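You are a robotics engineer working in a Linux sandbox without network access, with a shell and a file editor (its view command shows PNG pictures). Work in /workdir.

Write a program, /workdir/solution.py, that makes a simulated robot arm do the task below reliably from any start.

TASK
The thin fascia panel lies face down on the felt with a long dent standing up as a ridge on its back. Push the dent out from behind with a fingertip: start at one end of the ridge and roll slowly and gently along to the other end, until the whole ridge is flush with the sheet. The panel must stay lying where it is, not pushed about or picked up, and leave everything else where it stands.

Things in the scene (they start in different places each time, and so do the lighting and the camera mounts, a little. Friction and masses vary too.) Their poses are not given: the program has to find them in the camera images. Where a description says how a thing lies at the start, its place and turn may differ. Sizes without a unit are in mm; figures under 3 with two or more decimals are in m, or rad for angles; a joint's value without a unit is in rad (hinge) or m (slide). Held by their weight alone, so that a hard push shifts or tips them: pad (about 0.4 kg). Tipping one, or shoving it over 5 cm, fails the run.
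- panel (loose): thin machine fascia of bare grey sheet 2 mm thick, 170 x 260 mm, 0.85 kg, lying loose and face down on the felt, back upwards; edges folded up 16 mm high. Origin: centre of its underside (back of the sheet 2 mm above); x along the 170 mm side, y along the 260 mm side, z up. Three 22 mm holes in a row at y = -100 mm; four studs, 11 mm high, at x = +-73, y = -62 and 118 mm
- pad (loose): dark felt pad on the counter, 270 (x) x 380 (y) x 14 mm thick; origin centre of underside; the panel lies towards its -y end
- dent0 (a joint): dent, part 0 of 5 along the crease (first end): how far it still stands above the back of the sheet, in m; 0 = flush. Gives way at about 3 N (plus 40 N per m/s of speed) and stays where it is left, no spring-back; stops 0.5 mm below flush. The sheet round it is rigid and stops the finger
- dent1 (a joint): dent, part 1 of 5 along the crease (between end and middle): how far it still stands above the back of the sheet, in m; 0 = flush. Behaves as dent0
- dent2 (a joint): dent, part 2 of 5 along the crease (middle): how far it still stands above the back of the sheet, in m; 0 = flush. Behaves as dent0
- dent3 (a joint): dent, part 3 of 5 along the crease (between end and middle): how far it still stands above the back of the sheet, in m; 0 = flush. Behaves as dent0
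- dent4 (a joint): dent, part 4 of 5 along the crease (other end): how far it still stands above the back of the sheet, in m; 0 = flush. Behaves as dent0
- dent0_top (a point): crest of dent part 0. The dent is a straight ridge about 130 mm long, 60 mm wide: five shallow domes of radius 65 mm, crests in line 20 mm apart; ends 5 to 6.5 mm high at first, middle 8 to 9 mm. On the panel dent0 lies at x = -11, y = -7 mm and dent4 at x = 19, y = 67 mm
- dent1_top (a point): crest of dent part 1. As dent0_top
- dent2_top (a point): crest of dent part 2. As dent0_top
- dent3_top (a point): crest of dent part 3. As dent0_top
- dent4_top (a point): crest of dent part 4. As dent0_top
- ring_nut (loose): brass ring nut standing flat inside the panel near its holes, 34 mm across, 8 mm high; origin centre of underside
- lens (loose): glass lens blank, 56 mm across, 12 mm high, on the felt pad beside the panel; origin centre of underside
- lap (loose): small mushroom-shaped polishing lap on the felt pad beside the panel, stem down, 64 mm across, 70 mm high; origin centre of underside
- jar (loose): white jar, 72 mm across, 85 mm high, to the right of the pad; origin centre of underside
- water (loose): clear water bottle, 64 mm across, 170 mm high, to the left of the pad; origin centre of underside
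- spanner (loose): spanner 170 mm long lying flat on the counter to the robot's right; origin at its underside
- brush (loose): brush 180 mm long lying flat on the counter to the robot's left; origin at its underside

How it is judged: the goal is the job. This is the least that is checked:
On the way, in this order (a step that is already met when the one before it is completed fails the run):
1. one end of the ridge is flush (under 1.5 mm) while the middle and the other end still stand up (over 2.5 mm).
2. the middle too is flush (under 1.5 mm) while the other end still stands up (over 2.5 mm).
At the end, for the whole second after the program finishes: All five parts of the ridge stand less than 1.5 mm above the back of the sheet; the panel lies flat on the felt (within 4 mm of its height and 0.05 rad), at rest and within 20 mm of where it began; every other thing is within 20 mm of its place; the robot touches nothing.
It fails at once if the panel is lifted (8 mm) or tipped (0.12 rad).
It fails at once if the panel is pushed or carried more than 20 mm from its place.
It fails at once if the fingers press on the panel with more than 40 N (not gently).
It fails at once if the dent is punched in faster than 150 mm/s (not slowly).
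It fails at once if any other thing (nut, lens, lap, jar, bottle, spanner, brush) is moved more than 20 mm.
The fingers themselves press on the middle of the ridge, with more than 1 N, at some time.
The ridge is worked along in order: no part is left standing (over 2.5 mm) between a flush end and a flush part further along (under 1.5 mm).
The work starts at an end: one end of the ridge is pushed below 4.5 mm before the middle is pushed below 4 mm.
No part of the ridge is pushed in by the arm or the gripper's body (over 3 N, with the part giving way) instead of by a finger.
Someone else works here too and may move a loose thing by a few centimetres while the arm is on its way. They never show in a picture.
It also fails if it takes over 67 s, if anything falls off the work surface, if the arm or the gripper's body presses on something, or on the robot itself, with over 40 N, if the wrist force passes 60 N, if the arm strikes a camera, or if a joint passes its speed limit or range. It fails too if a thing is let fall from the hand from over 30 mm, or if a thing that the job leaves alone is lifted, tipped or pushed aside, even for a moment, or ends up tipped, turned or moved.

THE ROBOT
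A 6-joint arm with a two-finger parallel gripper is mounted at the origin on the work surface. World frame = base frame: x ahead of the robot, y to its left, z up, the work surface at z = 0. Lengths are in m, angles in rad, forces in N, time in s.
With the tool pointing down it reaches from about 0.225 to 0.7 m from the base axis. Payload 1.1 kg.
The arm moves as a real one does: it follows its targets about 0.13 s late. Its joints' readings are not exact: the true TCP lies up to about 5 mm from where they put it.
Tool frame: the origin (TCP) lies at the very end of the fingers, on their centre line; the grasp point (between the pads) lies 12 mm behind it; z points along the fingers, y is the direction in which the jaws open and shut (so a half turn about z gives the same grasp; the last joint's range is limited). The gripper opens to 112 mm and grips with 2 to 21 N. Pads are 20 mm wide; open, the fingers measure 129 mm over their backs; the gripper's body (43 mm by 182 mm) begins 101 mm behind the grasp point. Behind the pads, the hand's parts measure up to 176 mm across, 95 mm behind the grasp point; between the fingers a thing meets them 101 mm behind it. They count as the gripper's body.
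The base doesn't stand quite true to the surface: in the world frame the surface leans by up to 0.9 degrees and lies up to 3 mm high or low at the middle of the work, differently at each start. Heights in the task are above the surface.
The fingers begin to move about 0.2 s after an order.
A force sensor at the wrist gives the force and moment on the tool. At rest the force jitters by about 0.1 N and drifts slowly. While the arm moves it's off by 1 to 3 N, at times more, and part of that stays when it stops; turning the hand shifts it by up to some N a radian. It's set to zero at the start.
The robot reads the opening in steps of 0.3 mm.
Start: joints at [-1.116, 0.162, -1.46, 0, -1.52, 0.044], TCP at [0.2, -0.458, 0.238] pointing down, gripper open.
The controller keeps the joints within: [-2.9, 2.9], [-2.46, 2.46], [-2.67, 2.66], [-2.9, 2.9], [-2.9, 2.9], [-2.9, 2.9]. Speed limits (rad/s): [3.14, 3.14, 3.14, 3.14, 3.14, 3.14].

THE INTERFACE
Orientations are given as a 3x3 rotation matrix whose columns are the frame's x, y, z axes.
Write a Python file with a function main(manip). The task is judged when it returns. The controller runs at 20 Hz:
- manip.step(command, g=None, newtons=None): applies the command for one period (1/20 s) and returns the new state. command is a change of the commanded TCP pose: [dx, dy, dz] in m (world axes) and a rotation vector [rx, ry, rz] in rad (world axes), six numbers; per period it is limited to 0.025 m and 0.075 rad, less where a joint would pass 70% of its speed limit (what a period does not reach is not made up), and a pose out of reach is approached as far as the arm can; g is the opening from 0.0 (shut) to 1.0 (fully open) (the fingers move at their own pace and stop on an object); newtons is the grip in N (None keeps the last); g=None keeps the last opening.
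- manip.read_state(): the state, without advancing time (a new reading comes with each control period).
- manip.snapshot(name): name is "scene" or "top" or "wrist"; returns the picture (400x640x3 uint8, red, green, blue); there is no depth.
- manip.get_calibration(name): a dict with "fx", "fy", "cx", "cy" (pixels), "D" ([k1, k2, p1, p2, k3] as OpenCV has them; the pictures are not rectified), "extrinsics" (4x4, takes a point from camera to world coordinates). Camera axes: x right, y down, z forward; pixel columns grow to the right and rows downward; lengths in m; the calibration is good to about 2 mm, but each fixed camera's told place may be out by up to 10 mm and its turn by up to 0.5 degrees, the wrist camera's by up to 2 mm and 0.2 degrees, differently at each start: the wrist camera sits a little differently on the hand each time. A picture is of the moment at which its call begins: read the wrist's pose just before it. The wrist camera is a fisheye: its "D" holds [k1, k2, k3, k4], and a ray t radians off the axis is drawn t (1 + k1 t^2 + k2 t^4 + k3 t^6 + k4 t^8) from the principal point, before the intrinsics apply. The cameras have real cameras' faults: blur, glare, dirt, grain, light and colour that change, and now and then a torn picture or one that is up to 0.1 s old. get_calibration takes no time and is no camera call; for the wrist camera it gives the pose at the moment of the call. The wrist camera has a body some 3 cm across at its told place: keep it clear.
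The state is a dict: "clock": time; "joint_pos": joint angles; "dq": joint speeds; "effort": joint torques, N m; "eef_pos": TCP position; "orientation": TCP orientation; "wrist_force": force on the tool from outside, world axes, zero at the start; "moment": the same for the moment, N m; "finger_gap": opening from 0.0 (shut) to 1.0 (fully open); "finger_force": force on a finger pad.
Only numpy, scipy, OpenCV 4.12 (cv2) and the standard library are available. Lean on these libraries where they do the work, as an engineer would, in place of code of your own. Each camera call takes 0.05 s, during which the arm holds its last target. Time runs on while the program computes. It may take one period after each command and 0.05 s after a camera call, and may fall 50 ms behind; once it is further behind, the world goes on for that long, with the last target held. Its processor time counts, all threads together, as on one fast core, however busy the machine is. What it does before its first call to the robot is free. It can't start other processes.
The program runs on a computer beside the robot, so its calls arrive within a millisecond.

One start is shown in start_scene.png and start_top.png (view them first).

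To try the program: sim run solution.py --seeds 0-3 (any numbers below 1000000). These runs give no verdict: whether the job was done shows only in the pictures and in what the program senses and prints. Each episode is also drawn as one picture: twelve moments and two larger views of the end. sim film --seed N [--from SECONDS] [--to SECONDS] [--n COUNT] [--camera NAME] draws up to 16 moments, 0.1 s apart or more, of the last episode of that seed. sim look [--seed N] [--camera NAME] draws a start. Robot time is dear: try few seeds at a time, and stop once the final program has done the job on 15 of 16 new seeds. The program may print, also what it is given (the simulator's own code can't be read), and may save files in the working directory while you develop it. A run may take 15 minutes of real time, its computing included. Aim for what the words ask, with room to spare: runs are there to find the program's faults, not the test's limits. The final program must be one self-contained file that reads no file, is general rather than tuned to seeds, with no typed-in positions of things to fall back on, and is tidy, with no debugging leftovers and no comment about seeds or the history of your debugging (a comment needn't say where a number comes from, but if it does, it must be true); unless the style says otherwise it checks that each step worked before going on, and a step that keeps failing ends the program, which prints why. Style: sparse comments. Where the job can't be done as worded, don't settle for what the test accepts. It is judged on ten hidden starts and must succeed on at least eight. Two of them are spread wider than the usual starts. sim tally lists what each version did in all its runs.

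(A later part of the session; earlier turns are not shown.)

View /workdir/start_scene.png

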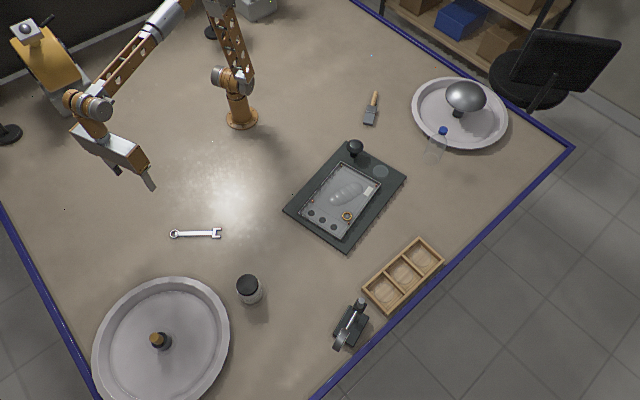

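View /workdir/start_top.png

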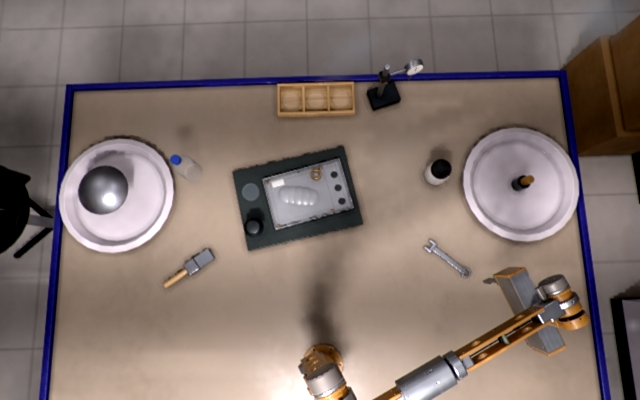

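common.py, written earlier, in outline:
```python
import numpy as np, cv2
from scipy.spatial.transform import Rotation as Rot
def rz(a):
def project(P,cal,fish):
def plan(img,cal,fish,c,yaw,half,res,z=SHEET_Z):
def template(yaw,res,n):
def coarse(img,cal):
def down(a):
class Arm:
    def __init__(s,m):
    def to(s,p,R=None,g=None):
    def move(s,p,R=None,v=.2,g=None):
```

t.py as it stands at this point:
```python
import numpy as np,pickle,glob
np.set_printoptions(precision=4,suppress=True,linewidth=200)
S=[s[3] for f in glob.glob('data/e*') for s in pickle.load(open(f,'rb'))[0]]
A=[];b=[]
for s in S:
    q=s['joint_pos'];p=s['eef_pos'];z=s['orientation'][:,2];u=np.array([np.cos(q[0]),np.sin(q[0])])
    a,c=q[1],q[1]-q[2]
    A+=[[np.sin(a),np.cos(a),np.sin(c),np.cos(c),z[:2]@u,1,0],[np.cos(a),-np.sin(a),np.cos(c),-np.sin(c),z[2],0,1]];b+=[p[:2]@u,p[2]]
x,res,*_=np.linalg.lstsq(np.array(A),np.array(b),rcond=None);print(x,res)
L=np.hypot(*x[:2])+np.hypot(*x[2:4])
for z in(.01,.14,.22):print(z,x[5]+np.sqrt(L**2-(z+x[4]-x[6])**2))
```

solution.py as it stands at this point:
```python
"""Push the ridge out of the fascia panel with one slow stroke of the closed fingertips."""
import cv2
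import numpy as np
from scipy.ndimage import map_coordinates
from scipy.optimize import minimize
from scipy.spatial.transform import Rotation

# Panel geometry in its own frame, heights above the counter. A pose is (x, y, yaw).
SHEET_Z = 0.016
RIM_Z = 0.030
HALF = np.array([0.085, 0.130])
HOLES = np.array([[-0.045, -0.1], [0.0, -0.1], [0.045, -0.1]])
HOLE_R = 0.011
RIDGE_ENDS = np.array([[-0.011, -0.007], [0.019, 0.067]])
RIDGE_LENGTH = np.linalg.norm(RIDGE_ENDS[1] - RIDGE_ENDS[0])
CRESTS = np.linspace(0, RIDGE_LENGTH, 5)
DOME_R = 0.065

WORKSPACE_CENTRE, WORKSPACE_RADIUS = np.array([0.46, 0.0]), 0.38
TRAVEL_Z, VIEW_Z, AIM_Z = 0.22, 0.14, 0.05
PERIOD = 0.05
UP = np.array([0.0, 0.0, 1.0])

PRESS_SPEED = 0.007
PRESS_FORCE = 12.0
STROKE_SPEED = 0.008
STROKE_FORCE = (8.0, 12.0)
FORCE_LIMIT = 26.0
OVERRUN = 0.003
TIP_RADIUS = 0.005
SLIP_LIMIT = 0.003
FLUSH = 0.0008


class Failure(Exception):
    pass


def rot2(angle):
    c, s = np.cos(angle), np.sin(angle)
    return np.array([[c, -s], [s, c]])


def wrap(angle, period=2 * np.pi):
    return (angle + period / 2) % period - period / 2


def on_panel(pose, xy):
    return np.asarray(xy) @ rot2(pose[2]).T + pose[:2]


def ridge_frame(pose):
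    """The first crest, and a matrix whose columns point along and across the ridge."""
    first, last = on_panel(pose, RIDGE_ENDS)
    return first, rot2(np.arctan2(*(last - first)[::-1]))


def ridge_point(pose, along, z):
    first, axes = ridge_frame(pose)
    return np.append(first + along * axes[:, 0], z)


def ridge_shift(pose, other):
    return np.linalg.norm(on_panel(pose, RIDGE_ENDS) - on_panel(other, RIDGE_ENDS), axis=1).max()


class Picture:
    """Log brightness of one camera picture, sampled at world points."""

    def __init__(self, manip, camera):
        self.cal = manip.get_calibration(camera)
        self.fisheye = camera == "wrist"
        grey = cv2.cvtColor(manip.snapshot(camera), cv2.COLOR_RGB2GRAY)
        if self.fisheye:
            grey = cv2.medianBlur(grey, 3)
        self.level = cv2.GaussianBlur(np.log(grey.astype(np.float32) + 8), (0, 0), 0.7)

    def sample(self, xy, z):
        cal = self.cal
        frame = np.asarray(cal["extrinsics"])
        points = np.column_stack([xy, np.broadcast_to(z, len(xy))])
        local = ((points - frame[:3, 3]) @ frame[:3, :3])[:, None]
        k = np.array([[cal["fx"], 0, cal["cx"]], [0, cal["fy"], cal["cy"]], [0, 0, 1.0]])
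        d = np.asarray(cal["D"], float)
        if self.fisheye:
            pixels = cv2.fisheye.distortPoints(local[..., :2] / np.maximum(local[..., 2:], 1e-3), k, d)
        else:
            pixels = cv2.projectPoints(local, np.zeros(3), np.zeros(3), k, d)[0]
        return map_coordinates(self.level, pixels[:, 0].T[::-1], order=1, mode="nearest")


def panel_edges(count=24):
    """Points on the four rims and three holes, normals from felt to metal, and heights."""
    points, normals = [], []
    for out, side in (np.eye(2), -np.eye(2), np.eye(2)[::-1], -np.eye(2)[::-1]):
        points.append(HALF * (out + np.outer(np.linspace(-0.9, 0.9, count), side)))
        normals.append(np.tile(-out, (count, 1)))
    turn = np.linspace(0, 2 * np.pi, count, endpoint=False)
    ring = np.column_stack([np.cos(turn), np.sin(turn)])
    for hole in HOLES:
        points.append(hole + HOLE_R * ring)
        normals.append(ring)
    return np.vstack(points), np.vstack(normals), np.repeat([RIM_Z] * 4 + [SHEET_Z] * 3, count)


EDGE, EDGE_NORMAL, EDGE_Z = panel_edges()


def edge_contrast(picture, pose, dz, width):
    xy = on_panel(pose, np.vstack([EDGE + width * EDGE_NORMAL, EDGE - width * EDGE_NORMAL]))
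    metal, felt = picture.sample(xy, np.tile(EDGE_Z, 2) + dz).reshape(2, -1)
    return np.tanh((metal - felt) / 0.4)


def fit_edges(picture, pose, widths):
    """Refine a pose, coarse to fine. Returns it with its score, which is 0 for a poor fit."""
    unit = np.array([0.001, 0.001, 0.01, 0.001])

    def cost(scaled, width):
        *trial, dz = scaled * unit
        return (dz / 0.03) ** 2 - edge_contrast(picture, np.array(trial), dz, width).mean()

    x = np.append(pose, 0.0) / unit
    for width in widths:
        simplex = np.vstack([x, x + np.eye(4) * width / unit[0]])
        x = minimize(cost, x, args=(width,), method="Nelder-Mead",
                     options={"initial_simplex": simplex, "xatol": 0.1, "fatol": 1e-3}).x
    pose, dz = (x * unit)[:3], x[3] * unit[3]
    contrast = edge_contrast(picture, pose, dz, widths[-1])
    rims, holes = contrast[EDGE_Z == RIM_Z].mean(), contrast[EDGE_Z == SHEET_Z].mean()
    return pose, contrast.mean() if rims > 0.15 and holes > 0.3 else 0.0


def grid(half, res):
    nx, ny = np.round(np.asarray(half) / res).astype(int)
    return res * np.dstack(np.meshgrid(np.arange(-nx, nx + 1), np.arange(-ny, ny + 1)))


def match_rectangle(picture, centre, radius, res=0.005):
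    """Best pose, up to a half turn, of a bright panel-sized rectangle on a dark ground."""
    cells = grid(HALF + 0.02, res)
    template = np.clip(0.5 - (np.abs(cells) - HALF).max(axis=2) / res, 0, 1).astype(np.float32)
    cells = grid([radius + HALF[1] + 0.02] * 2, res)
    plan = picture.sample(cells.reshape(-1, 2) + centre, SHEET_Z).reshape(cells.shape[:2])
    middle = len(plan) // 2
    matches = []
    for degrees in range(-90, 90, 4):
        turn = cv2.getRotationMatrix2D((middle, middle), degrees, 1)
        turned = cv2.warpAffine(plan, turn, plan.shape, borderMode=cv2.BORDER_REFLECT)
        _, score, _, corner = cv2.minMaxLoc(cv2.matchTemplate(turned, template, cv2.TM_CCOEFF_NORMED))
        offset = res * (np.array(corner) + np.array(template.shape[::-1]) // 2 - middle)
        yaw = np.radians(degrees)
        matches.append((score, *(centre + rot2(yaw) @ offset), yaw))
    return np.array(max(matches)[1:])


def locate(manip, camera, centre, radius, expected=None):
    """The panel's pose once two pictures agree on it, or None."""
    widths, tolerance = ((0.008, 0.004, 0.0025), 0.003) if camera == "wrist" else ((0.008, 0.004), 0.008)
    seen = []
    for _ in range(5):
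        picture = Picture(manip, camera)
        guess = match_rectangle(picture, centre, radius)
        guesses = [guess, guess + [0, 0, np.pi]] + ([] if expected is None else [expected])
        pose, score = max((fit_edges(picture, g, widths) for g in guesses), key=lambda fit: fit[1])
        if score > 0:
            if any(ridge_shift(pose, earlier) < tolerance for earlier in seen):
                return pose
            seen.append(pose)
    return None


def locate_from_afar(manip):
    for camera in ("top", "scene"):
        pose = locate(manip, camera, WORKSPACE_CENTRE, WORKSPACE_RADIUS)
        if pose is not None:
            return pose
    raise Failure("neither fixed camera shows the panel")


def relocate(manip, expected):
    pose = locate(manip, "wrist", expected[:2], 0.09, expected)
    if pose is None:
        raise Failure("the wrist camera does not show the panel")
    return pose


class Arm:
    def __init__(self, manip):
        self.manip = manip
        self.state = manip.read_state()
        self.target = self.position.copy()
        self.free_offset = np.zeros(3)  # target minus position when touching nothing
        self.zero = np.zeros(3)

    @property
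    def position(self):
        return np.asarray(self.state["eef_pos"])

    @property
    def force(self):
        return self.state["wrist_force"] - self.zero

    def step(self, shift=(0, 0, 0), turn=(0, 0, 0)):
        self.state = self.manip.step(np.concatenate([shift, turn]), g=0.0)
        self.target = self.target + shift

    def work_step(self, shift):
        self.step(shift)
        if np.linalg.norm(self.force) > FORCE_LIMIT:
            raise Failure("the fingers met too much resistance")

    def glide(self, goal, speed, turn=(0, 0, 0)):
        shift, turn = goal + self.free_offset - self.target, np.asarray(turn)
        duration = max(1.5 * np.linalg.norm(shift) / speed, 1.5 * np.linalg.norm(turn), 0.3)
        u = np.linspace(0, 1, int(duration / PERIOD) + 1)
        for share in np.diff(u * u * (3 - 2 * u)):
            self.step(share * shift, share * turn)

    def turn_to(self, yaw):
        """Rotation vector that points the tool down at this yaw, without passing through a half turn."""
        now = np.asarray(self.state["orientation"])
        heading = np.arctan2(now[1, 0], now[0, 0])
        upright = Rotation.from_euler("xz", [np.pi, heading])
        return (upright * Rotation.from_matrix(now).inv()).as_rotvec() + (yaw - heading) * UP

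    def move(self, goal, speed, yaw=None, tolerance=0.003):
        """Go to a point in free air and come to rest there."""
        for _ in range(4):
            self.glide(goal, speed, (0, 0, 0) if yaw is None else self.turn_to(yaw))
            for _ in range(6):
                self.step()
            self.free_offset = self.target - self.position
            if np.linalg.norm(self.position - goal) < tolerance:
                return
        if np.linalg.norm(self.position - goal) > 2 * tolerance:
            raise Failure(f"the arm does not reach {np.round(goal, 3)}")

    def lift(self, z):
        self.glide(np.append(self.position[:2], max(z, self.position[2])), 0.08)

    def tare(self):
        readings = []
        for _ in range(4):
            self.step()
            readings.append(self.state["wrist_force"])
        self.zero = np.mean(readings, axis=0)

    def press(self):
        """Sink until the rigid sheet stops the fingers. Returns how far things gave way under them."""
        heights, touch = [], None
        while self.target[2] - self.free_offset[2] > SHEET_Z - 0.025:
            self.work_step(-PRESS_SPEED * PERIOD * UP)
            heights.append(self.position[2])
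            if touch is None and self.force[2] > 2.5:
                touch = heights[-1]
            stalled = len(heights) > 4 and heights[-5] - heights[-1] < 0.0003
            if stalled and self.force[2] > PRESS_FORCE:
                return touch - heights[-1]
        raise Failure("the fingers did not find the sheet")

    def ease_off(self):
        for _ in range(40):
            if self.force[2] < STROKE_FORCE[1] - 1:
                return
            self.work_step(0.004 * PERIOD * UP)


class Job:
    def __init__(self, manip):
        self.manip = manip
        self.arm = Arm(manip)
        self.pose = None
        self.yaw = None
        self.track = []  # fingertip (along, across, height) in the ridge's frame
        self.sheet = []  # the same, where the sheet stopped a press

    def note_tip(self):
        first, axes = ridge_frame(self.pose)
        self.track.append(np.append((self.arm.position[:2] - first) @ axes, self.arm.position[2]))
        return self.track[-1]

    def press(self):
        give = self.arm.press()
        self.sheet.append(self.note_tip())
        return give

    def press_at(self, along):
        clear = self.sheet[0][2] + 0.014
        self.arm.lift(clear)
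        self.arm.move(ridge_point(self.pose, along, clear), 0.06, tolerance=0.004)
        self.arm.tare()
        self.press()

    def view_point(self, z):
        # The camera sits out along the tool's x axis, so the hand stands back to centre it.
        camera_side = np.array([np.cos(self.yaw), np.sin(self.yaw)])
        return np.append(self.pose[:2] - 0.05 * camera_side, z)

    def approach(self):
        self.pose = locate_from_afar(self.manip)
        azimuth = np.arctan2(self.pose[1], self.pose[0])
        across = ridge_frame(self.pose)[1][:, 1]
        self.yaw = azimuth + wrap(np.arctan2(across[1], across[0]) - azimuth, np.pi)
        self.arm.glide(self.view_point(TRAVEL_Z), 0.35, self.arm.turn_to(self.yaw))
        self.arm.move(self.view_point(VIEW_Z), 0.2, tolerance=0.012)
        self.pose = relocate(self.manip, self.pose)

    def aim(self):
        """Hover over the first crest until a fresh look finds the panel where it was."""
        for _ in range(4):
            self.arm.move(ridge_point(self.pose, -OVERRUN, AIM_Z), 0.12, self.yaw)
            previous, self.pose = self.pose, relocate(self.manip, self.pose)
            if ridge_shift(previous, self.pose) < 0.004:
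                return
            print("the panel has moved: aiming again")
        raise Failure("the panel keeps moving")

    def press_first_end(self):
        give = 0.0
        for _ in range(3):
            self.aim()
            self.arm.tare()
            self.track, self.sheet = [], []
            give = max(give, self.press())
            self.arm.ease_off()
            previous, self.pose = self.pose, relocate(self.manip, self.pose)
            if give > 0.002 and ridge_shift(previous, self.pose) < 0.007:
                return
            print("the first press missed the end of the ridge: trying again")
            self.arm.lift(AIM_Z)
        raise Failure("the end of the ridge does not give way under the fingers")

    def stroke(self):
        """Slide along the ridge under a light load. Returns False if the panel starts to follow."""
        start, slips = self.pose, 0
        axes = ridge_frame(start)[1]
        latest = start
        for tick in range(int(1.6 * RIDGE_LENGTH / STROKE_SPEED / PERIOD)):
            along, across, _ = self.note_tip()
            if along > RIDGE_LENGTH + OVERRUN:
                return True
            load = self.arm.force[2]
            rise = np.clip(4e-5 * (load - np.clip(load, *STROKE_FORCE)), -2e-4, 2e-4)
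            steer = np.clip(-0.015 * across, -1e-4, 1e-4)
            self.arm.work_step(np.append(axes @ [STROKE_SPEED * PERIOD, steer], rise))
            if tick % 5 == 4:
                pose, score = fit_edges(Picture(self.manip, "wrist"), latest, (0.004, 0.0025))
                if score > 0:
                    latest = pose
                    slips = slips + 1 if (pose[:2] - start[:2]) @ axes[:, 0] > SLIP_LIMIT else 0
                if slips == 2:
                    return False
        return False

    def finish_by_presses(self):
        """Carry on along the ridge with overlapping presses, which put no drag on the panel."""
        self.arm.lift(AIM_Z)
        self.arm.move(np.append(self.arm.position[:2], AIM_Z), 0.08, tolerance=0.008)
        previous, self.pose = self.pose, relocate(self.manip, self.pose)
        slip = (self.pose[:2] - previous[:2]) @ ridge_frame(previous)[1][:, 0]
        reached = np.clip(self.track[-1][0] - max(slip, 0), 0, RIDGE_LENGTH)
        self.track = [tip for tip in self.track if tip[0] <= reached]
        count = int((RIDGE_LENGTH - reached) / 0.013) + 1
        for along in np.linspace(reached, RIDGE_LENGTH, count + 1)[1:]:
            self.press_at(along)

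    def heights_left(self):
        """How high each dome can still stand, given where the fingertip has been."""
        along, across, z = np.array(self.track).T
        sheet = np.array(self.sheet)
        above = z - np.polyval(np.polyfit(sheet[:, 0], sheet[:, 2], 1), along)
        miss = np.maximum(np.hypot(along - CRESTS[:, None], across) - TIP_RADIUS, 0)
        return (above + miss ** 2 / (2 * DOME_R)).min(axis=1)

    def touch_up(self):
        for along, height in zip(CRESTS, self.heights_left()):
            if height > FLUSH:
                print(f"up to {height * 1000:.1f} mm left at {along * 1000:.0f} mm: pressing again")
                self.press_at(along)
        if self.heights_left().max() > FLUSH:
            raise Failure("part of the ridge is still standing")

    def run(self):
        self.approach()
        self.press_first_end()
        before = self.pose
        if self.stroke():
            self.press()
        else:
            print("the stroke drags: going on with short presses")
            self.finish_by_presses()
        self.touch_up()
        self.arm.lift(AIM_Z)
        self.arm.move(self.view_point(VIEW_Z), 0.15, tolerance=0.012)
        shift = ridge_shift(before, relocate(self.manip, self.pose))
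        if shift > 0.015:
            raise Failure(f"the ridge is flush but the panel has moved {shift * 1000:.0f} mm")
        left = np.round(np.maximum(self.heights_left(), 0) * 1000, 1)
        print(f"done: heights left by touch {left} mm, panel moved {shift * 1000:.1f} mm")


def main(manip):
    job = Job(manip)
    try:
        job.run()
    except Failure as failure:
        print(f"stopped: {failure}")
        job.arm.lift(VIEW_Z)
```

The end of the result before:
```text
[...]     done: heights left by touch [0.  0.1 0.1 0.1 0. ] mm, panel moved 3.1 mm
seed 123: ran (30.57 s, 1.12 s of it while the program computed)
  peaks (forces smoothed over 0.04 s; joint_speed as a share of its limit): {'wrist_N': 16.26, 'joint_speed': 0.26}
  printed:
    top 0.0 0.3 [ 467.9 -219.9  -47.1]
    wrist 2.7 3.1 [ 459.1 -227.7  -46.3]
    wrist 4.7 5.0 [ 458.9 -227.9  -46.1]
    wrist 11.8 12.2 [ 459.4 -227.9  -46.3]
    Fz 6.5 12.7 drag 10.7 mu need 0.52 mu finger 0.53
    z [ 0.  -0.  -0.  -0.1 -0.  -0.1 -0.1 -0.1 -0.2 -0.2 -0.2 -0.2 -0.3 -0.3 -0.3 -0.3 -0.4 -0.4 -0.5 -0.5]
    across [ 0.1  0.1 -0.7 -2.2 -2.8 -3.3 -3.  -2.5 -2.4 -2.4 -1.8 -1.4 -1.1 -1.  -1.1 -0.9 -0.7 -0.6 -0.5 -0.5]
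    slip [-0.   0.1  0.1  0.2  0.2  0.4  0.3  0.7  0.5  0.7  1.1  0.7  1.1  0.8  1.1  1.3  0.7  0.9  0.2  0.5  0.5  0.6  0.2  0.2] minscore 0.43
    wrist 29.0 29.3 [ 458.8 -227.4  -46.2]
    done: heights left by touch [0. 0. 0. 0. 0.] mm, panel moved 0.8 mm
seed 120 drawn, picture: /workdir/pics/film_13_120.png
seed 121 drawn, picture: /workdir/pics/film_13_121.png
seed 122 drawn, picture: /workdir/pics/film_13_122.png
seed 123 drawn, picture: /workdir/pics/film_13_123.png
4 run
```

```bash
cd /workdir; cat > show.py <<'E'
from common import *
import pickle,glob,sys
o=[]
for f in sorted(glob.glob('data/r_*')):
    S,L=pickle.load(open(f,'rb')); r=[]
    for s in S[1:4]+S[-1:]:
        P=s[3];v=plan(s[2],s[1],True,P[:2],P[2],(.11,.15),.001).astype(float);v=np.clip(v*200/np.percentile(v,95),0,255).astype(np.uint8)
        for p in [(-45,-100),(0,-100),(45,-100),(73,118),(-73,118)]: cv2.circle(v,(110+p[0],150+p[1]),2,(255,0,0),-1)
        r.append(v)
    o.append(np.hstack(r))
if len(o)%2:o.append(o[0]*0)
cv2.imwrite('m.png',np.vstack([np.hstack(o[i:i+2]) for i in range(0,len(o),2)])[...,::-1])
E
python3 show.py; mkdir -p old; mv data/r_* old/
sed 's/^SLIP_LIMIT = .*/SLIP_LIMIT = -1/' dev.py > dev_fb.py; sim run dev_fb.py --seeds 106
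```

View /workdir/m.png

View /workdir/pics/film_13_120.png

```text
seed 106: ran (46.83 s, 1.08 s of it while the program computed)
  peaks (forces smoothed over 0.04 s; joint_speed as a share of its limit): {'wrist_N': 14.32, 'joint_speed': 0.24}
  printed:
    top 0.0 0.2 [ 5.858e+02 -1.774e+02  5.000e-01]
    wrist 3.0 3.3 [ 585.4 -169.9    1.6]
    wrist 4.8 5.1 [ 585.8 -170.1    1.7]
    wrist 12.7 13.0 [ 586.1 -170.9    1.7]
    Fz 9.2 10.0 drag 1.9 mu need 0.1 mu finger 0.17
    z [0.]
    across [1.1]
    slip [0.1] minscore 0.52
    the stroke drags: going on with short presses
    wrist 14.8 15.1 [ 585.8 -170.2    1.7]
    wrist 45.2 45.5 [ 585.5 -169.9    1.5]
    done: heights left by touch [0. 0. 0. 0. 0.] mm, panel moved 1.2 mm
seed 106 drawn, picture: /workdir/pics/film_14_106.png
1 run
```

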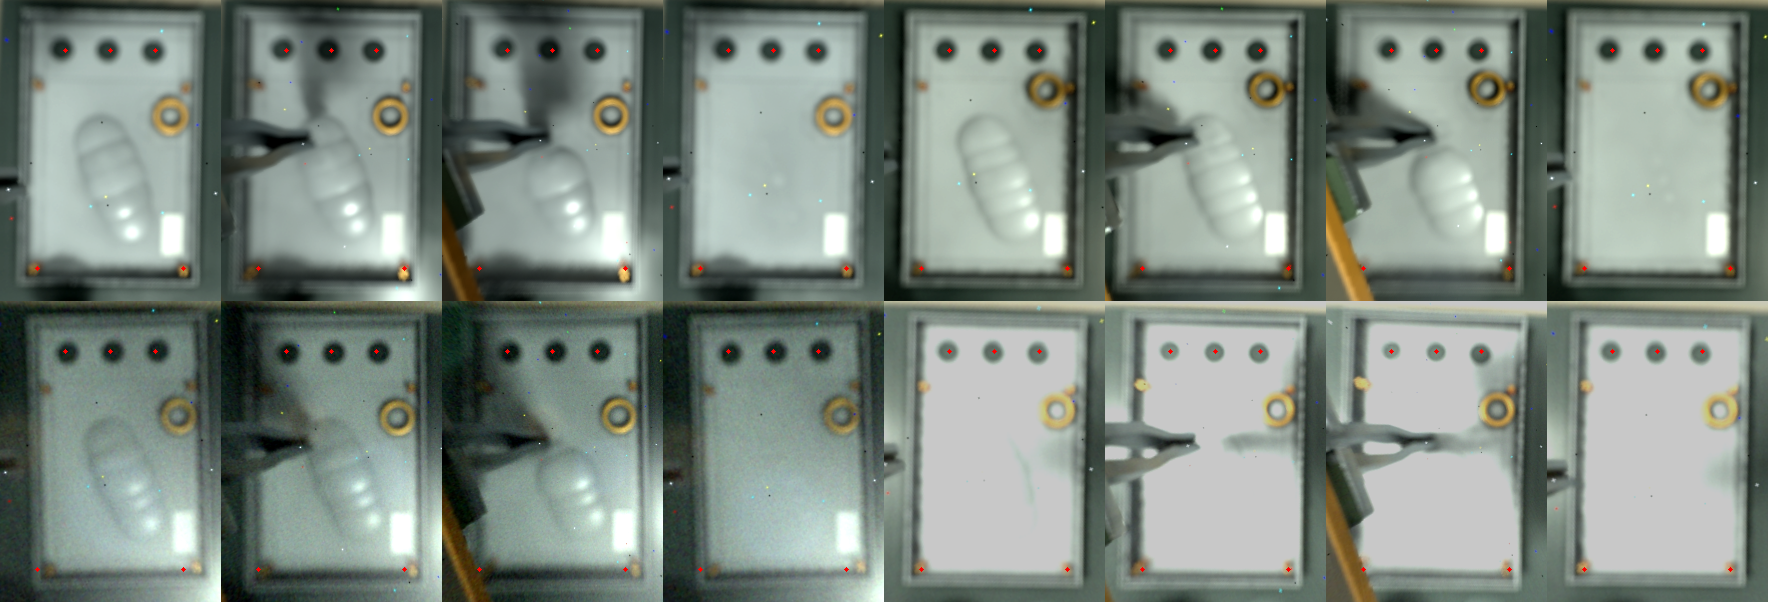

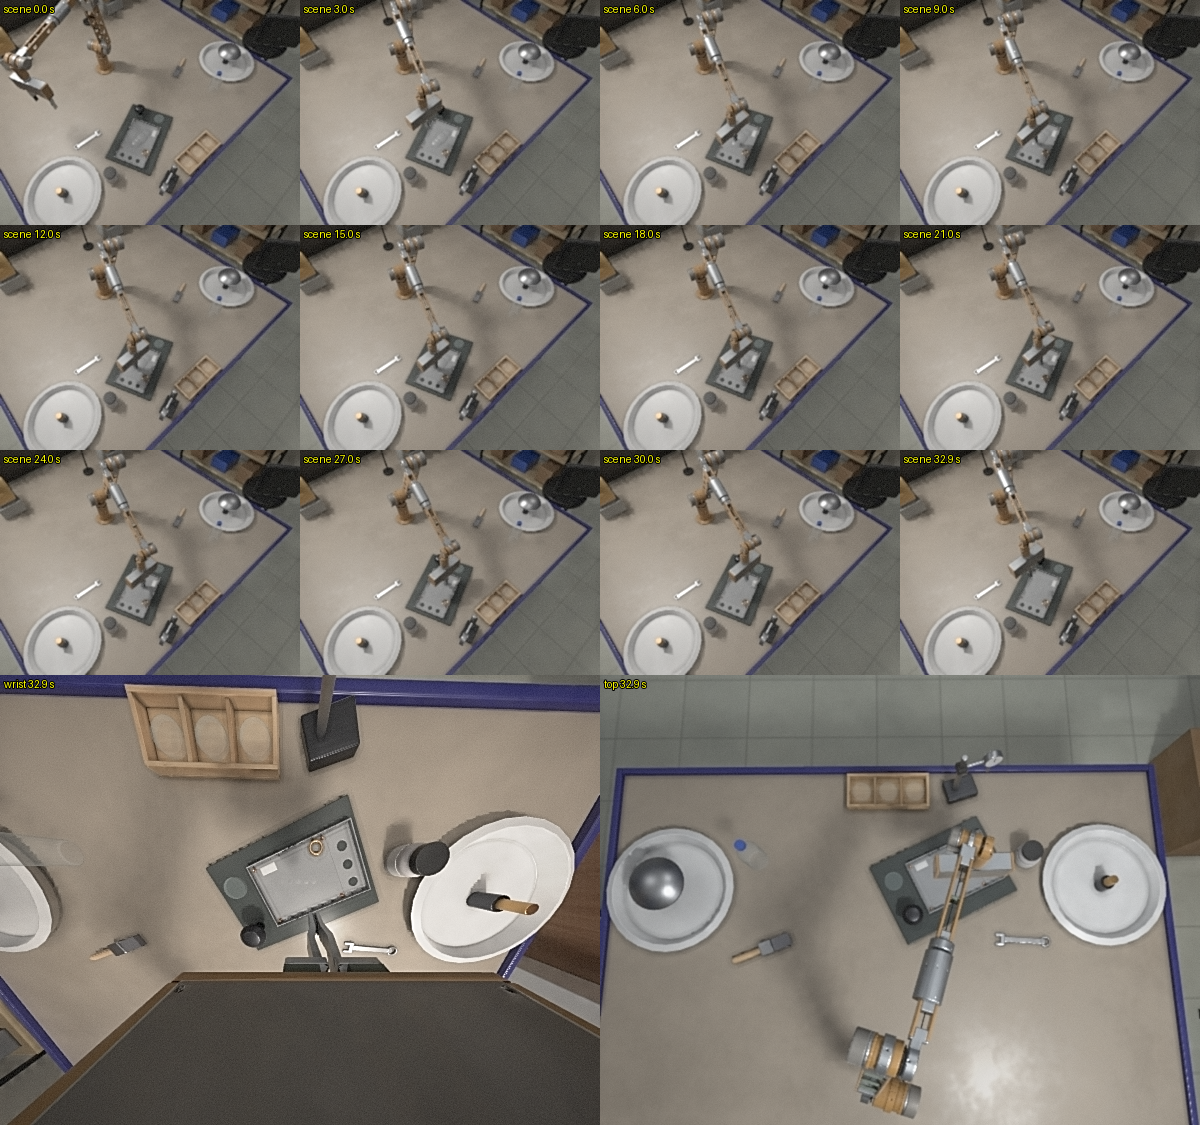

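```bash
cd /workdir; mv data/r_* old/; python3 - <<'E'
s=open('solution.py').read()
def rep(a,b):
    global s
    assert s.count(a)==1,a
    s=s.replace(a,b)
g=s[s.index("def grid("):s.index("def match_rectangle")]
rep(g,"")
rep("def on_panel(",g+"def on_panel(")
rep("def edge_contrast(picture, pose, dz, width):","def edge_contrast(picture, pose, dz, width, scale):")
rep("np.tanh((metal - felt) / 0.4)","np.tanh((metal - felt) / scale)")
rep("""0.01, 0.001])

""","""0.01, 0.001])
    levels = picture.sample(on_panel(pose, grid(HALF + 0.02, 0.01).reshape(-1, 2)), SHEET_Z)
    scale = max(0.35 * np.ptp(np.percentile(levels, [15, 80])), 0.05)

""")
rep("np.array(trial), dz, width)","np.array(trial), dz, width, scale)")
rep("dz, widths[-1])","dz, widths[-1], scale)")
rep("rims > 0.15 and holes > 0.3","rims > 0.1 and holes > 0.3")
rep(s[s.index("def relocate("):s.index("class Arm")],'''def relocate(manip, expected):
    return locate(manip, "wrist", expected[:2], 0.09, expected)


''')
rep(s[s.index("    def approach("):s.index("    def finish_by_presses")],'''    def survey(self):
        """Find the panel from above it, where the wrist camera sees all of it."""
        for z in (VIEW_Z, TRAVEL_Z):
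            self.arm.move(self.view_point(z), 0.18, tolerance=0.012)
            pose = relocate(self.manip, self.pose)
            if pose is not None:
                self.pose = pose
                return
        raise Failure("the wrist camera does not show the panel")

    def approach(self):
        self.pose = locate_from_afar(self.manip)
        azimuth = np.arctan2(self.pose[1], self.pose[0])
        across = ridge_frame(self.pose)[1][:, 1]
        self.yaw = azimuth + wrap(np.arctan2(across[1], across[0]) - azimuth, np.pi)
        self.arm.glide(self.view_point(TRAVEL_Z), 0.35, self.arm.turn_to(self.yaw))
        self.survey()

    def aim(self):
        """Hover over the first crest once a fresh look finds the panel where it was."""
        for _ in range(4):
            previous = self.pose
            start = ridge_point(previous, -OVERRUN, AIM_Z)
            self.arm.move(start, 0.12, self.yaw)
            pose = relocate(self.manip, previous)
            if pose is None:
                self.survey()
                self.arm.move(start, 0.12, self.yaw)
            else:
                self.pose = pose
            if ridge_shift(previous, self.pose) < 0.005:
                return
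            print("the panel has moved: aiming again")
        raise Failure("the panel keeps moving")

    def press_first_end(self):
        give = 0.0
        for _ in range(3):
            self.aim()
            self.arm.tare()
            self.track, self.sheet = [], []
            give = max(give, self.press())
            self.arm.ease_off()
            previous, pose = self.pose, relocate(self.manip, self.pose)
            if pose is not None:
                self.pose = pose
            if give > 0.002 and ridge_shift(previous, self.pose) < 0.009:
                return
            print("the first press missed the end of the ridge: trying again")
            self.arm.lift(AIM_Z)
        raise Failure("the end of the ridge does not give way under the fingers")

    def stroke(self):
        """Slide along the ridge under a light load, for as long as the panel is seen to stay put."""
        axes = ridge_frame(self.pose)[1]
        latest, doubts = self.pose, 0
        for tick in range(int(1.6 * RIDGE_LENGTH / STROKE_SPEED / PERIOD)):
            along, across, _ = self.note_tip()
            if along > RIDGE_LENGTH + OVERRUN:
                return True
            load = self.arm.force[2]
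            rise = np.clip(4e-5 * (load - np.clip(load, *STROKE_FORCE)), -2e-4, 2e-4)
            steer = np.clip(-0.015 * across, -1e-4, 1e-4)
            self.arm.work_step(np.append(axes @ [STROKE_SPEED * PERIOD, steer], rise))
            if tick % 4 == 3:
                pose, score = fit_edges(Picture(self.manip, "wrist"), latest, (0.004, 0.0025))
                if score > 0:
                    latest = pose
                    doubts = doubts + 2 if (pose[:2] - self.pose[:2]) @ axes[:, 0] > SLIP_LIMIT else 0
                else:
                    doubts += 1
                if doubts >= 4:
                    break
        return False

''')
rep('''        self.arm.move(np.append(self.arm.position[:2], AIM_Z), 0.08, tolerance=0.008)
        previous, self.pose = self.pose, relocate(self.manip, self.pose)
''','''        previous = self.pose
        self.survey()
''')
rep('''        count = int(''','''        self.arm.move(ridge_point(self.pose, reached, AIM_Z), 0.15, tolerance=0.012)
        count = int(''')
rep('''        self.arm.move(self.view_point(VIEW_Z), 0.15, tolerance=0.012)
        shift = ridge_shift(before, relocate(self.manip, self.pose))
''','''        self.survey()
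        shift = ridge_shift(before, self.pose)
''')
rep("the stroke drags: going on","the panel may be sliding: going on")
rep('''mm, panel moved {shift * 1000:.1f} mm''','''mm, panel seen {shift * 1000:.1f} mm from its place''')
open('solution.py','w').write(s)
E
cat > t.py <<'E'
import solution as S, pickle, glob, numpy as np
np.set_printoptions(precision=2,suppress=True,linewidth=200)
class M:
    def __init__(s,c,i): s.c,s.i=c,i
    def get_calibration(s,n): return s.c
    def snapshot(s,n): return s.i
ec=S.edge_contrast; last=[0]
def e(*a): last[0]=(ec(*a),a[-1]); return last[0][0]
S.edge_contrast=e
def show(n,cal,im,P):
    p=S.Picture(M(cal,im),n); g=S.match_rectangle(p,*((P[:2]+[.03,-.03],.09) if n=='wrist' else (S.WORKSPACE_CENTRE,.38)))
    o=[]
    for f in (0,np.pi):
        q,sc=S.fit_edges(p,g+[0,0,f],(.008,.004,.0025) if n=='wrist' else (.008,.004)); c=last[0][0]
        o.append((sc,c[:96].mean(),c[96:].mean(),S.ridge_shift(q,P)*1000,last[0][1]))
    print(n.ljust(6),np.array(o[0]),np.array(o[1][:3]))
for f in sorted(glob.glob('old/r_*')):
    Sh,L=pickle.load(open(f,'rb'));print(f)
    for s in Sh: show(*s[:3],Sh[1][3])
for f in sorted(glob.glob('data/e1_*')):
    sh,L,c,yaw=pickle.load(open(f,'rb'));print(f)
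    for s in sh: show(*s[:3],np.r_[c,yaw])
E
python3 t.py
cat solution.py wrap.txt > dev.py
sed 's/if along > RIDGE_LENGTH + OVERRUN/if along > 0.16/; s/range(int(1.6 \*/range(int(2.2 */' dev.py > dev_fb.py; sim run dev_fb.py --seeds 120
```

```text
old/r_467_-219.pkl
top    [ 0.87  0.79  0.98 12.58  0.19] [0.   0.79 0.01]
wrist  [0.79 0.74 0.87 0.07 0.33] [0.   0.72 0.05]
wrist  [0.78 0.68 0.91 0.45 0.31] [0.   0.78 0.01]
wrist  [0.65 0.43 0.93 8.21 0.34] [0.   0.71 0.  ]
wrist  [0.77 0.69 0.87 0.47 0.33] [0.   0.75 0.02]
old/r_470_-36.pkl
top    [ 0.81  0.69  0.98 14.66  0.42] [0.  0.8 0. ]
wrist  [0.81 0.81 0.81 0.04 0.37] [ 0.    0.85 -0.03]
wrist  [0.81 0.77 0.87 0.55 0.34] [ 0.    0.8  -0.05]
wrist  [ 0.63  0.44  0.89 10.43  0.31] [ 0.    0.47 -0.06]
wrist  [0.83 0.82 0.83 0.59 0.34] [ 0.    0.87 -0.02]
old/r_575_-77.pkl
top    [0.79 0.65 0.99 7.76 0.34] [0.   0.69 0.04]
wrist  [0.64 0.45 0.91 0.24 0.31] [ 0.    0.59 -0.03]
wrist  [ 0.    0.28  0.17 95.28  0.26] [0.   0.25 0.01]
wrist  [ 0.    0.24  0.18 93.2   0.28] [0.   0.23 0.01]
wrist  [0.64 0.45 0.9  0.48 0.32] [ 0.    0.56 -0.02]
old/r_585_-177.pkl
top    [0.94 0.92 0.96 7.98 0.42] [0.   0.92 0.02]
wrist  [0.66 0.5  0.88 0.09 0.35] [0.43 0.46 0.39]
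wrist  [0.61 0.38 0.93 0.36 0.35] [0.46 0.42 0.51]
wrist  [ 0.    0.32  0.18 43.47  0.37] [0.   0.3  0.21]
wrist  [0.6  0.36 0.93 0.49 0.35] [0.46 0.42 0.51]
wrist  [0.63 0.44 0.88 0.2  0.37] [0.41 0.45 0.36]
old/r_594_-214.pkl
top    [ 0.89  0.85  0.93 12.76  0.33] [0.   0.87 0.  ]
wrist  [0.72 0.64 0.84 0.54 0.23] [ 0.    0.57 -0.  ]
wrist  [0.64 0.54 0.77 0.57 0.21] [0.   0.52 0.05]
wrist  [0.46 0.3  0.67 2.62 0.24] [0.   0.44 0.07]
wrist  [0.69 0.59 0.83 0.37 0.23] [ 0.    0.51 -0.  ]
data/e1_490_-8.pkl
top    [0.85 0.76 0.96 1.79 0.35] [0.   0.77 0.02]
wrist  [ 0.73  0.67  0.82 12.93  0.29] [ 0.    0.7  -0.01]
top    [0.61 0.63 0.58 6.83 0.33] [0.   0.61 0.19]
scene  [ 0.69  0.57  0.85 19.51  0.23] [ 0.    0.74 -0.01]
wrist  [ 0.75  0.68  0.85 12.54  0.29] [ 0.    0.79 -0.01]
wrist  [ 0.68  0.54  0.88 12.29  0.28] [ 0.    0.77 -0.01]
wrist  [ 0.55  0.45  0.67 11.62  0.28] [ 0.    0.66 -0.05]
wrist  [ 0.55  0.47  0.66 11.57  0.25] [ 0.    0.66 -0.04]
scene  [  0.     0.47   0.06 214.04   0.07] [0.   0.51 0.05]
data/e1_580_-34.pkl
top    [0.94 0.93 0.95 7.61 0.32] [ 0.    0.94 -0.03]
wrist  [ 0.66  0.53  0.84 13.19  0.42] [ 0.    0.56 -0.01]
top    [0.81 0.71 0.95 7.52 0.32] [0.55 0.72 0.32]
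scene  [ 0.64  0.43  0.92 17.38  0.17] [0.   0.37 0.02]
wrist  [ 0.59  0.43  0.82 14.2   0.48] [ 0.    0.53 -0.04]
wrist  [ 0.56  0.36  0.82 15.3   0.46] [0.   0.48 0.12]
wrist  [0.42 0.23 0.66 9.87 0.46] [0.   0.44 0.15]
wrist  [ 0.48  0.42  0.55 15.55  0.41] [0.   0.43 0.2 ]
scene  [  0.     0.38  -0.02 405.89   0.05] [0.   0.37 0.17]
seed 120: ran (47.83 s, 1.13 s of it while the program computed)
  peaks (forces smoothed over 0.04 s; joint_speed as a share of its limit): {'wrist_N': 14.7, 'joint_speed': 0.22}
  printed:
    top 0.0 0.2 [ 594.9 -214.5   24.1]
    wrist 3.0 3.3 [ 591.5 -202.4   24.7]
    wrist 4.9 5.2 [ 591.8 -201.8   24.7]
    wrist 12.9 13.2 [ 593.2 -201.    23.7]
    Fz 6.4 10.6 drag 8.7 mu need 0.55 mu finger 0.61
    z [ 0.   0.   0.1  0.1  0.2  0.2  0.1 -0.  -0.   0.  -0.  -0.1 -0.2 -0.1 -0.1 -0.2 -0.3 -0.3 -0.3 -0.4 -0.4 -0.5 -0.5 -0.5 -0.6 -0.6 -0.6 -0.6 -0.7 -0.7]
    across [ 0.9  0.9  0.9  0.3 -0.2 -1.6 -2.4 -2.6 -2.6 -2.4 -2.  -1.9 -1.8 -1.7 -1.3 -1.1 -1.  -1.  -0.9 -0.9 -0.8 -0.7 -0.6 -0.6 -0.5 -0.5 -0.4 -0.4 -0.4 -0.3]
    slip [ 0.1  0.   0.2  0.  -0.1  0.1  0.   0.3  0.2 -0.6 -2.6 -1.5 -1.  -1.7 -2.1 -1.5 -1.7 -1.2 -2.  -1.2 -1.3 -0.9 -1.8 -0.8 -0.2 -0.5 -0.7 -1.2 -1.3 -0.6 -0.9 -1.4 -0.9 -0.8 -0.9 -0.8 -0.9 -0.9 -0.5 -0.   0.7  0.4 -0.9
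     -0.6 -0.4] minscore 0.0
    the panel may be sliding: going on with short presses
    wrist 38.1 38.4 [ 589.  -198.3   26.2]
    wrist 46.3 46.5 [ 589.1 -198.2   26. ]
    done: heights left by touch [0.  0.1 0.1 0.1 0. ] mm, panel seen 7.3 mm from its place
seed 120 drawn, picture: /workdir/pics/film_15_120.png
1 run
```

```bash
cd /workdir; mv data/r_* old/; python3 - <<'E'
s=open('solution.py').read()
def rep(a,b):
    global s
    assert s.count(a)==1,a
    s=s.replace(a,b)
rep('''    def lift(self, z):
        self.glide(np.append(self.position[:2], max(z, self.position[2])), 0.08)
''','''    def lift(self, z):
        """Let go of any sideways load, then rise."""
        goal = np.append(self.position[:2], max(z, self.position[2]))
        if np.linalg.norm((self.target - self.free_offset - goal)[:2]) > 0.003:
            self.glide(np.append(goal[:2], self.target[2] - self.free_offset[2]), 0.04)
        self.glide(goal, 0.08)
''')
rep(s[s.index("    def aim("):s.index("        for tick in")],'''    def aim(self):
        """Hover over the first crest once a fresh look finds the panel where it was."""
        for _ in range(4):
            previous = self.pose
            start = ridge_point(previous, -OVERRUN, AIM_Z)
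            self.arm.move(start, 0.12, self.yaw)
            seen = relocate(self.manip, previous)
            if seen is not None and ridge_shift(previous, seen) < 0.006:
                return
            self.survey()
            if ridge_shift(previous, self.pose) < 0.004:
                self.arm.move(start, 0.12, self.yaw)
                return
            print("the panel has moved: aiming again")
        raise Failure("the panel keeps moving")

    def press_first_end(self):
        """Returns the panel's pose as it looks from this low down."""
        give = 0.0
        for _ in range(3):
            self.aim()
            self.arm.tare()
            self.track, self.sheet = [], []
            give = max(give, self.press())
            self.arm.ease_off()
            seen = relocate(self.manip, self.pose)
            if give > 0.002 and seen is not None and ridge_shift(self.pose, seen) < 0.009:
                return seen
            self.arm.lift(AIM_Z)
            previous = self.pose
            self.survey()
            if give > 0.002 and ridge_shift(previous, self.pose) < 0.004:
                return None
            print("the first press missed the end of the ridge: trying again")
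        raise Failure("the end of the ridge does not give way under the fingers")

    def stroke(self, reference):
        """Slide along the ridge under a light load, for as long as the panel is seen to stay put."""
        axes = ridge_frame(self.pose)[1]
        latest, doubts = reference, 0
''')
rep("(pose[:2] - self.pose[:2]) @ axes","(pose[:2] - reference[:2]) @ axes")
rep('''"""Returns the panel's pose as it looks from this low down."""''','''"""Returns the panel's pose as seen with the fingers down, or None if that view is too poor."""''')
rep('''        self.press_first_end()
        before = self.pose
        if self.stroke():''','''        reference = self.press_first_end()
        before = self.pose
        if reference is not None and self.stroke(reference):''')
rep("the panel may be sliding: going on","the panel is not seen to hold still: going on")
open('solution.py','w').write(s)
w=open('wrap.txt').read().replace("def st(self):","def st(self,ref):").replace("_st(self)","_st(self,ref)").replace("f[::2,1:3]-p0[:2]","f[::-3][::-1,1:3]-ref[:2]")
open('wrap.txt','w').write(w)
E
cat solution.py wrap.txt > dev.py
sed 's/if along > RIDGE_LENGTH + OVERRUN/if along > 0.16/; s/range(int(1.6 \*/range(int(2.2 */; s/\[::-3\]/[::-1][:20]/' dev.py > dev_fb.py; sim run dev_fb.py --seeds 121; mv data/r_* old; sim run dev.py --seeds 200-205
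```

```text
seed 121: ran (50.41 s, 2.11 s of it while the program computed)
  peaks (forces smoothed over 0.04 s; joint_speed as a share of its limit): {'wrist_N': 18.99, 'joint_speed': 0.3}
  printed:
    top 0.0 0.9 [477.  -37.5 -10.9]
    wrist 4.0 4.2 [484.  -29.9  -9.6]
    wrist 5.8 6.1 [484.  -30.2  -9.3]
    wrist 13.0 13.3 [483.9 -29.7  -9.2]
    Fz 6.6 13.8 drag 13.8 mu need 0.62 mu finger 0.92
    z [0.  0.  0.  0.  0.1 0.1 0.1 0.1 0.1 0.1 0.2 0.1 0.1 0.1 0.2 0.2 0.2 0.2 0.2 0.2 0.2 0.2 0.2 0.2 0.2 0.2 0.2 0.2 0.2 0.2 0.2 0.2 0.2]
    across [-0.1 -0.  -0.1 -1.7 -1.9 -2.5 -2.3 -2.2 -2.  -1.9 -1.6 -1.4 -1.2 -1.1 -1.2 -0.9 -0.7 -0.6 -0.5 -0.5 -0.5 -0.5 -0.5 -0.5 -0.5 -0.5 -0.5 -0.4 -0.4 -0.4 -0.4 -0.4 -0.8]
    slip [1.3 1.2 1.3 1.7 1.7 2.2 2.1 2.1 2.2 1.6 1.8 2.2 1.3 1.6 1.8 1.7 1.8 2.5 4.7 6.2] minscore 0.39
    the panel is not seen to hold still: going on with short presses
    wrist 40.7 41.2 [487.2 -25.3 -10. ]
    wrist 48.7 49.1 [487.2 -25.4  -9.9]
    done: heights left by touch [0.  0.1 0.1 0.1 0. ] mm, panel seen 5.6 mm from its place
seed 121 drawn, picture: /workdir/pics/film_16_121.png
1 run
seed 200: ran (32.56 s, 1.26 s of it while the program computed)
  peaks (forces smoothed over 0.04 s; joint_speed as a share of its limit): {'wrist_N': 17.99, 'joint_speed': 0.27}
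  printed:
    top 0.0 0.4 [575.3  -4.8  -6.8]
    wrist 3.8 4.0 [580.    2.9  -6.3]
    wrist 5.6 6.0 [580.7   2.8  -6.4]
    wrist 12.9 13.4 [581.3   2.9  -6.6]
    Fz 7.2 13.1 drag 12.1 mu need 0.58 mu finger 0.64
    z [0.  0.1 0.1 0.1 0.1 0.2 0.2 0.2 0.2 0.2 0.2 0.2 0.2 0.2 0.3 0.2 0.2 0.3 0.3 0.3]
    across [ 0.8  0.8  0.7 -0.  -0.9 -1.9 -2.  -1.7 -1.6 -1.8 -1.3 -1.1 -0.7 -0.7 -1.1 -0.8 -0.4 -0.3 -0.1 -0.1]
    slip [-0.1 -0.3 -0.3 -0.2 -0.3 -0.6 -0.4 -0.5 -0.5 -0.7 -0.7 -0.7 -0.6 -0.8 -0.9 -0.7 -0.8 -0.5 -0.8 -0.4] minscore 0.4
    wrist 31.0 31.3 [580.3   3.2  -6.4]
    done: heights left by touch [0.  0.1 0.1 0.1 0. ] mm, panel seen 0.4 mm from its place
seed 201: ran (49.38 s, 2.88 s of it while the program computed)
  peaks (forces smoothed over 0.04 s; joint_speed as a share of its limit): {'wrist_N': 14.81, 'joint_speed': 0.25}
  printed:
    top 0.0 0.4 [ 582.5 -138.8  -16.9]
    wrist 3.4 4.2 None
    wrist 5.0 5.4 [ 581.5 -143.7  -16.1]
    wrist 7.8 8.1 [ 582.2 -144.2  -15.9]
    wrist 16.1 16.4 [ 583.6 -145.4  -16.6]
    Fz 6.0 10.6 drag 10.3 mu need 0.55 mu finger 0.8
    z [0.  0.  0.1 0.1 0.1 0.2 0.3 0.3 0.3 0.4 0.5 0.5 0.5 0.5]
    across [-0.5 -0.4 -0.6 -2.2 -2.7 -3.5 -3.2 -3.  -2.8 -2.8 -2.5 -2.  -1.6 -1.5]
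    slip [-0.2 -0.3 -0.1 -0.4 -0.1 -0.6 -0.3 -0.   0.4 -0.7  0.1  0.3 -0.5 -0.1] minscore 0.0
    the panel is not seen to hold still: going on with short presses
    wrist 29.2 30.2 None
    wrist 31.1 31.5 [ 581.7 -143.7  -16.1]
    wrist 47.4 48.1 [ 582.  -143.7  -16. ]
    done: heights left by touch [0.  0.1 0.1 0.  0. ] mm, panel seen 0.5 mm from its place
seed 202: ran (50.98 s, 1.53 s of it while the program computed)
  peaks (forces smoothed over 0.04 s; joint_speed as a share of its limit): {'wrist_N': 14.76, 'joint_speed': 0.27}
  printed:
    top 0.0 0.4 [554.5 -26.8   2.3]
    wrist 3.6 4.0 [547.3 -24.3   3.2]
    wrist 5.5 5.9 [547.4 -23.9   3.3]
    wrist 13.4 13.7 [548.2 -23.4   3.1]
    Fz 6.7 10.1 drag 7.7 mu need 0.45 mu finger 0.85
    z [0.  0.  0.  0.1 0.1]
    across [ 0.1  0.1  0.  -1.5 -2.1]
    slip [-0.1 -0.  -0.1 -0.1  5.1] minscore 0.54
    the panel is not seen to hold still: going on with short presses
    wrist 19.5 19.8 [549.9 -18.9   2.9]
    wrist 49.3 49.7 [549.9 -18.9   3. ]
    done: heights left by touch [0. 0. 0. 0. 0.] mm, panel seen 6.0 mm from its place
seed 203: ran (47.3 s, 2.35 s of it while the program computed)
  peaks (forces smoothed over 0.04 s; joint_speed as a share of its limit): {'wrist_N': 14.5, 'joint_speed': 0.28}
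  printed:
    top 0.0 0.7 [ 449.3 -112.1  -27.2]
    wrist 3.5 3.8 [ 449.1 -125.5  -27.1]
    wrist 5.5 6.2 [ 448.6 -125.9  -27.1]
    wrist 12.7 13.4 None
    wrist 15.1 15.5 [ 448.9 -125.6  -27. ]
    the panel is not seen to hold still: going on with short presses
    wrist 16.3 16.6 [ 448.8 -125.5  -27.1]
    wrist 45.7 46.0 [ 448.9 -125.5  -27.1]
    done: heights left by touch [0. 0. 0. 0. 0.] mm, panel seen 0.1 mm from its place
seed 204: ran (32.81 s, 1.11 s of it while the program computed)
  peaks (forces smoothed over 0.04 s; joint_speed as a share of its limit): {'wrist_N': 19.05, 'joint_speed': 0.28}
  printed:
    top 0.0 0.2 [586.5  91.1 -15.8]
    wrist 4.0 4.4 [584.9 101.6 -15.8]
    wrist 5.9 6.2 [585.  101.  -15.6]
    wrist 13.1 13.5 [584.7 100.3 -15.5]
    Fz 6.5 14.4 drag 12.9 mu need 0.58 mu finger 0.63
    z [0.  0.  0.  0.1 0.1 0.1 0.1 0.2 0.1 0.2 0.2 0.2 0.2 0.2 0.3 0.3 0.3 0.3 0.3 0.3]
    across [-0.4 -0.3 -0.8 -1.4 -3.7 -4.8 -4.8 -4.2 -4.1 -4.1 -3.2 -2.3 -1.9 -1.9 -1.9 -1.4 -1.  -0.7 -0.5 -0.4]
    slip [-0.1  0.1  0.1  0.   0.2  0.5 -0.2  0.4  0.6  0.3  0.9  0.5  0.8  1.   0.8  1.2  1.   1.2  1.9  1.1] minscore 0.44
    wrist 31.1 31.5 [577.9 104.6 -14.8]
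    done: heights left by touch [0.  0.1 0.1 0.1 0. ] mm, panel seen 8.8 mm from its place
seed 205: ran (50.92 s, 1.47 s of it while the program computed)
  peaks (forces smoothed over 0.04 s; joint_speed as a share of its limit): {'wrist_N': 16.64, 'joint_speed': 0.28}
  printed:
    top 0.0 0.7 [542.6 -19.1 -18.7]
    wrist 4.0 4.3 [547.  -25.4 -19. ]
    wrist 5.9 6.2 [547.5 -25.7 -19. ]
    wrist 13.2 13.5 [547.4 -26.4 -18.8]
    Fz 7.7 13.1 drag 10.0 mu need 0.47 mu finger 0.74
    z [0.  0.  0.  0.1 0.1]
    across [-0.1 -0.1 -0.1 -1.5 -2.8]
    slip [ 0.2  0.2 -0.2 -0.1  5.9] minscore 0.55
    the panel is not seen to hold still: going on with short presses
    wrist 19.0 19.3 [552.  -21.8 -18.8]
    wrist 49.3 49.6 [552.  -21.7 -18.6]
    done: heights left by touch [0. 0. 0. 0. 0.] mm, panel seen 6.1 mm from its place
seed 200 drawn, picture: /workdir/pics/film_22_200.png
seed 201 drawn, picture: /workdir/pics/film_22_201.png
seed 202 drawn, picture: /workdir/pics/film_22_202.png
seed 203 drawn, picture: /workdir/pics/film_22_203.png
seed 204 drawn, picture: /workdir/pics/film_22_204.png
seed 205 drawn, picture: /workdir/pics/film_22_205.png
6 run
```

```bash
cd /workdir; cat > t.py <<'E'
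import pickle,glob,cv2,numpy as np
from common import plan
o=[]
for f in ['data/r_582_-138.pkl','data/r_449_-112.pkl','data/r_586_91.pkl']:
    S,L=pickle.load(open(f,'rb'));P=[s[3] for s in S[1:] if s[3] is not None][0]
    o.append(np.hstack([S[1][2][40:341,120:520]]+[plan(s[2],s[1],True,P[:2],P[2],(.125,.15),.001) for s in S[1:4]+S[-1:]]))
cv2.imwrite('m.png',np.vstack(o)[...,::-1])
E
ls data; python3 t.py
```

View /workdir/m.png

```text
e1_490_-8.pkl
e1_580_-34.pkl
e2_485_-69.pkl
e2_500_-76.pkl
e2_557_54.pkl
r_449_-112.pkl
r_542_-19.pkl
r_554_-26.pkl
r_575_-4.pkl
r_582_-138.pkl
r_586_91.pkl
```

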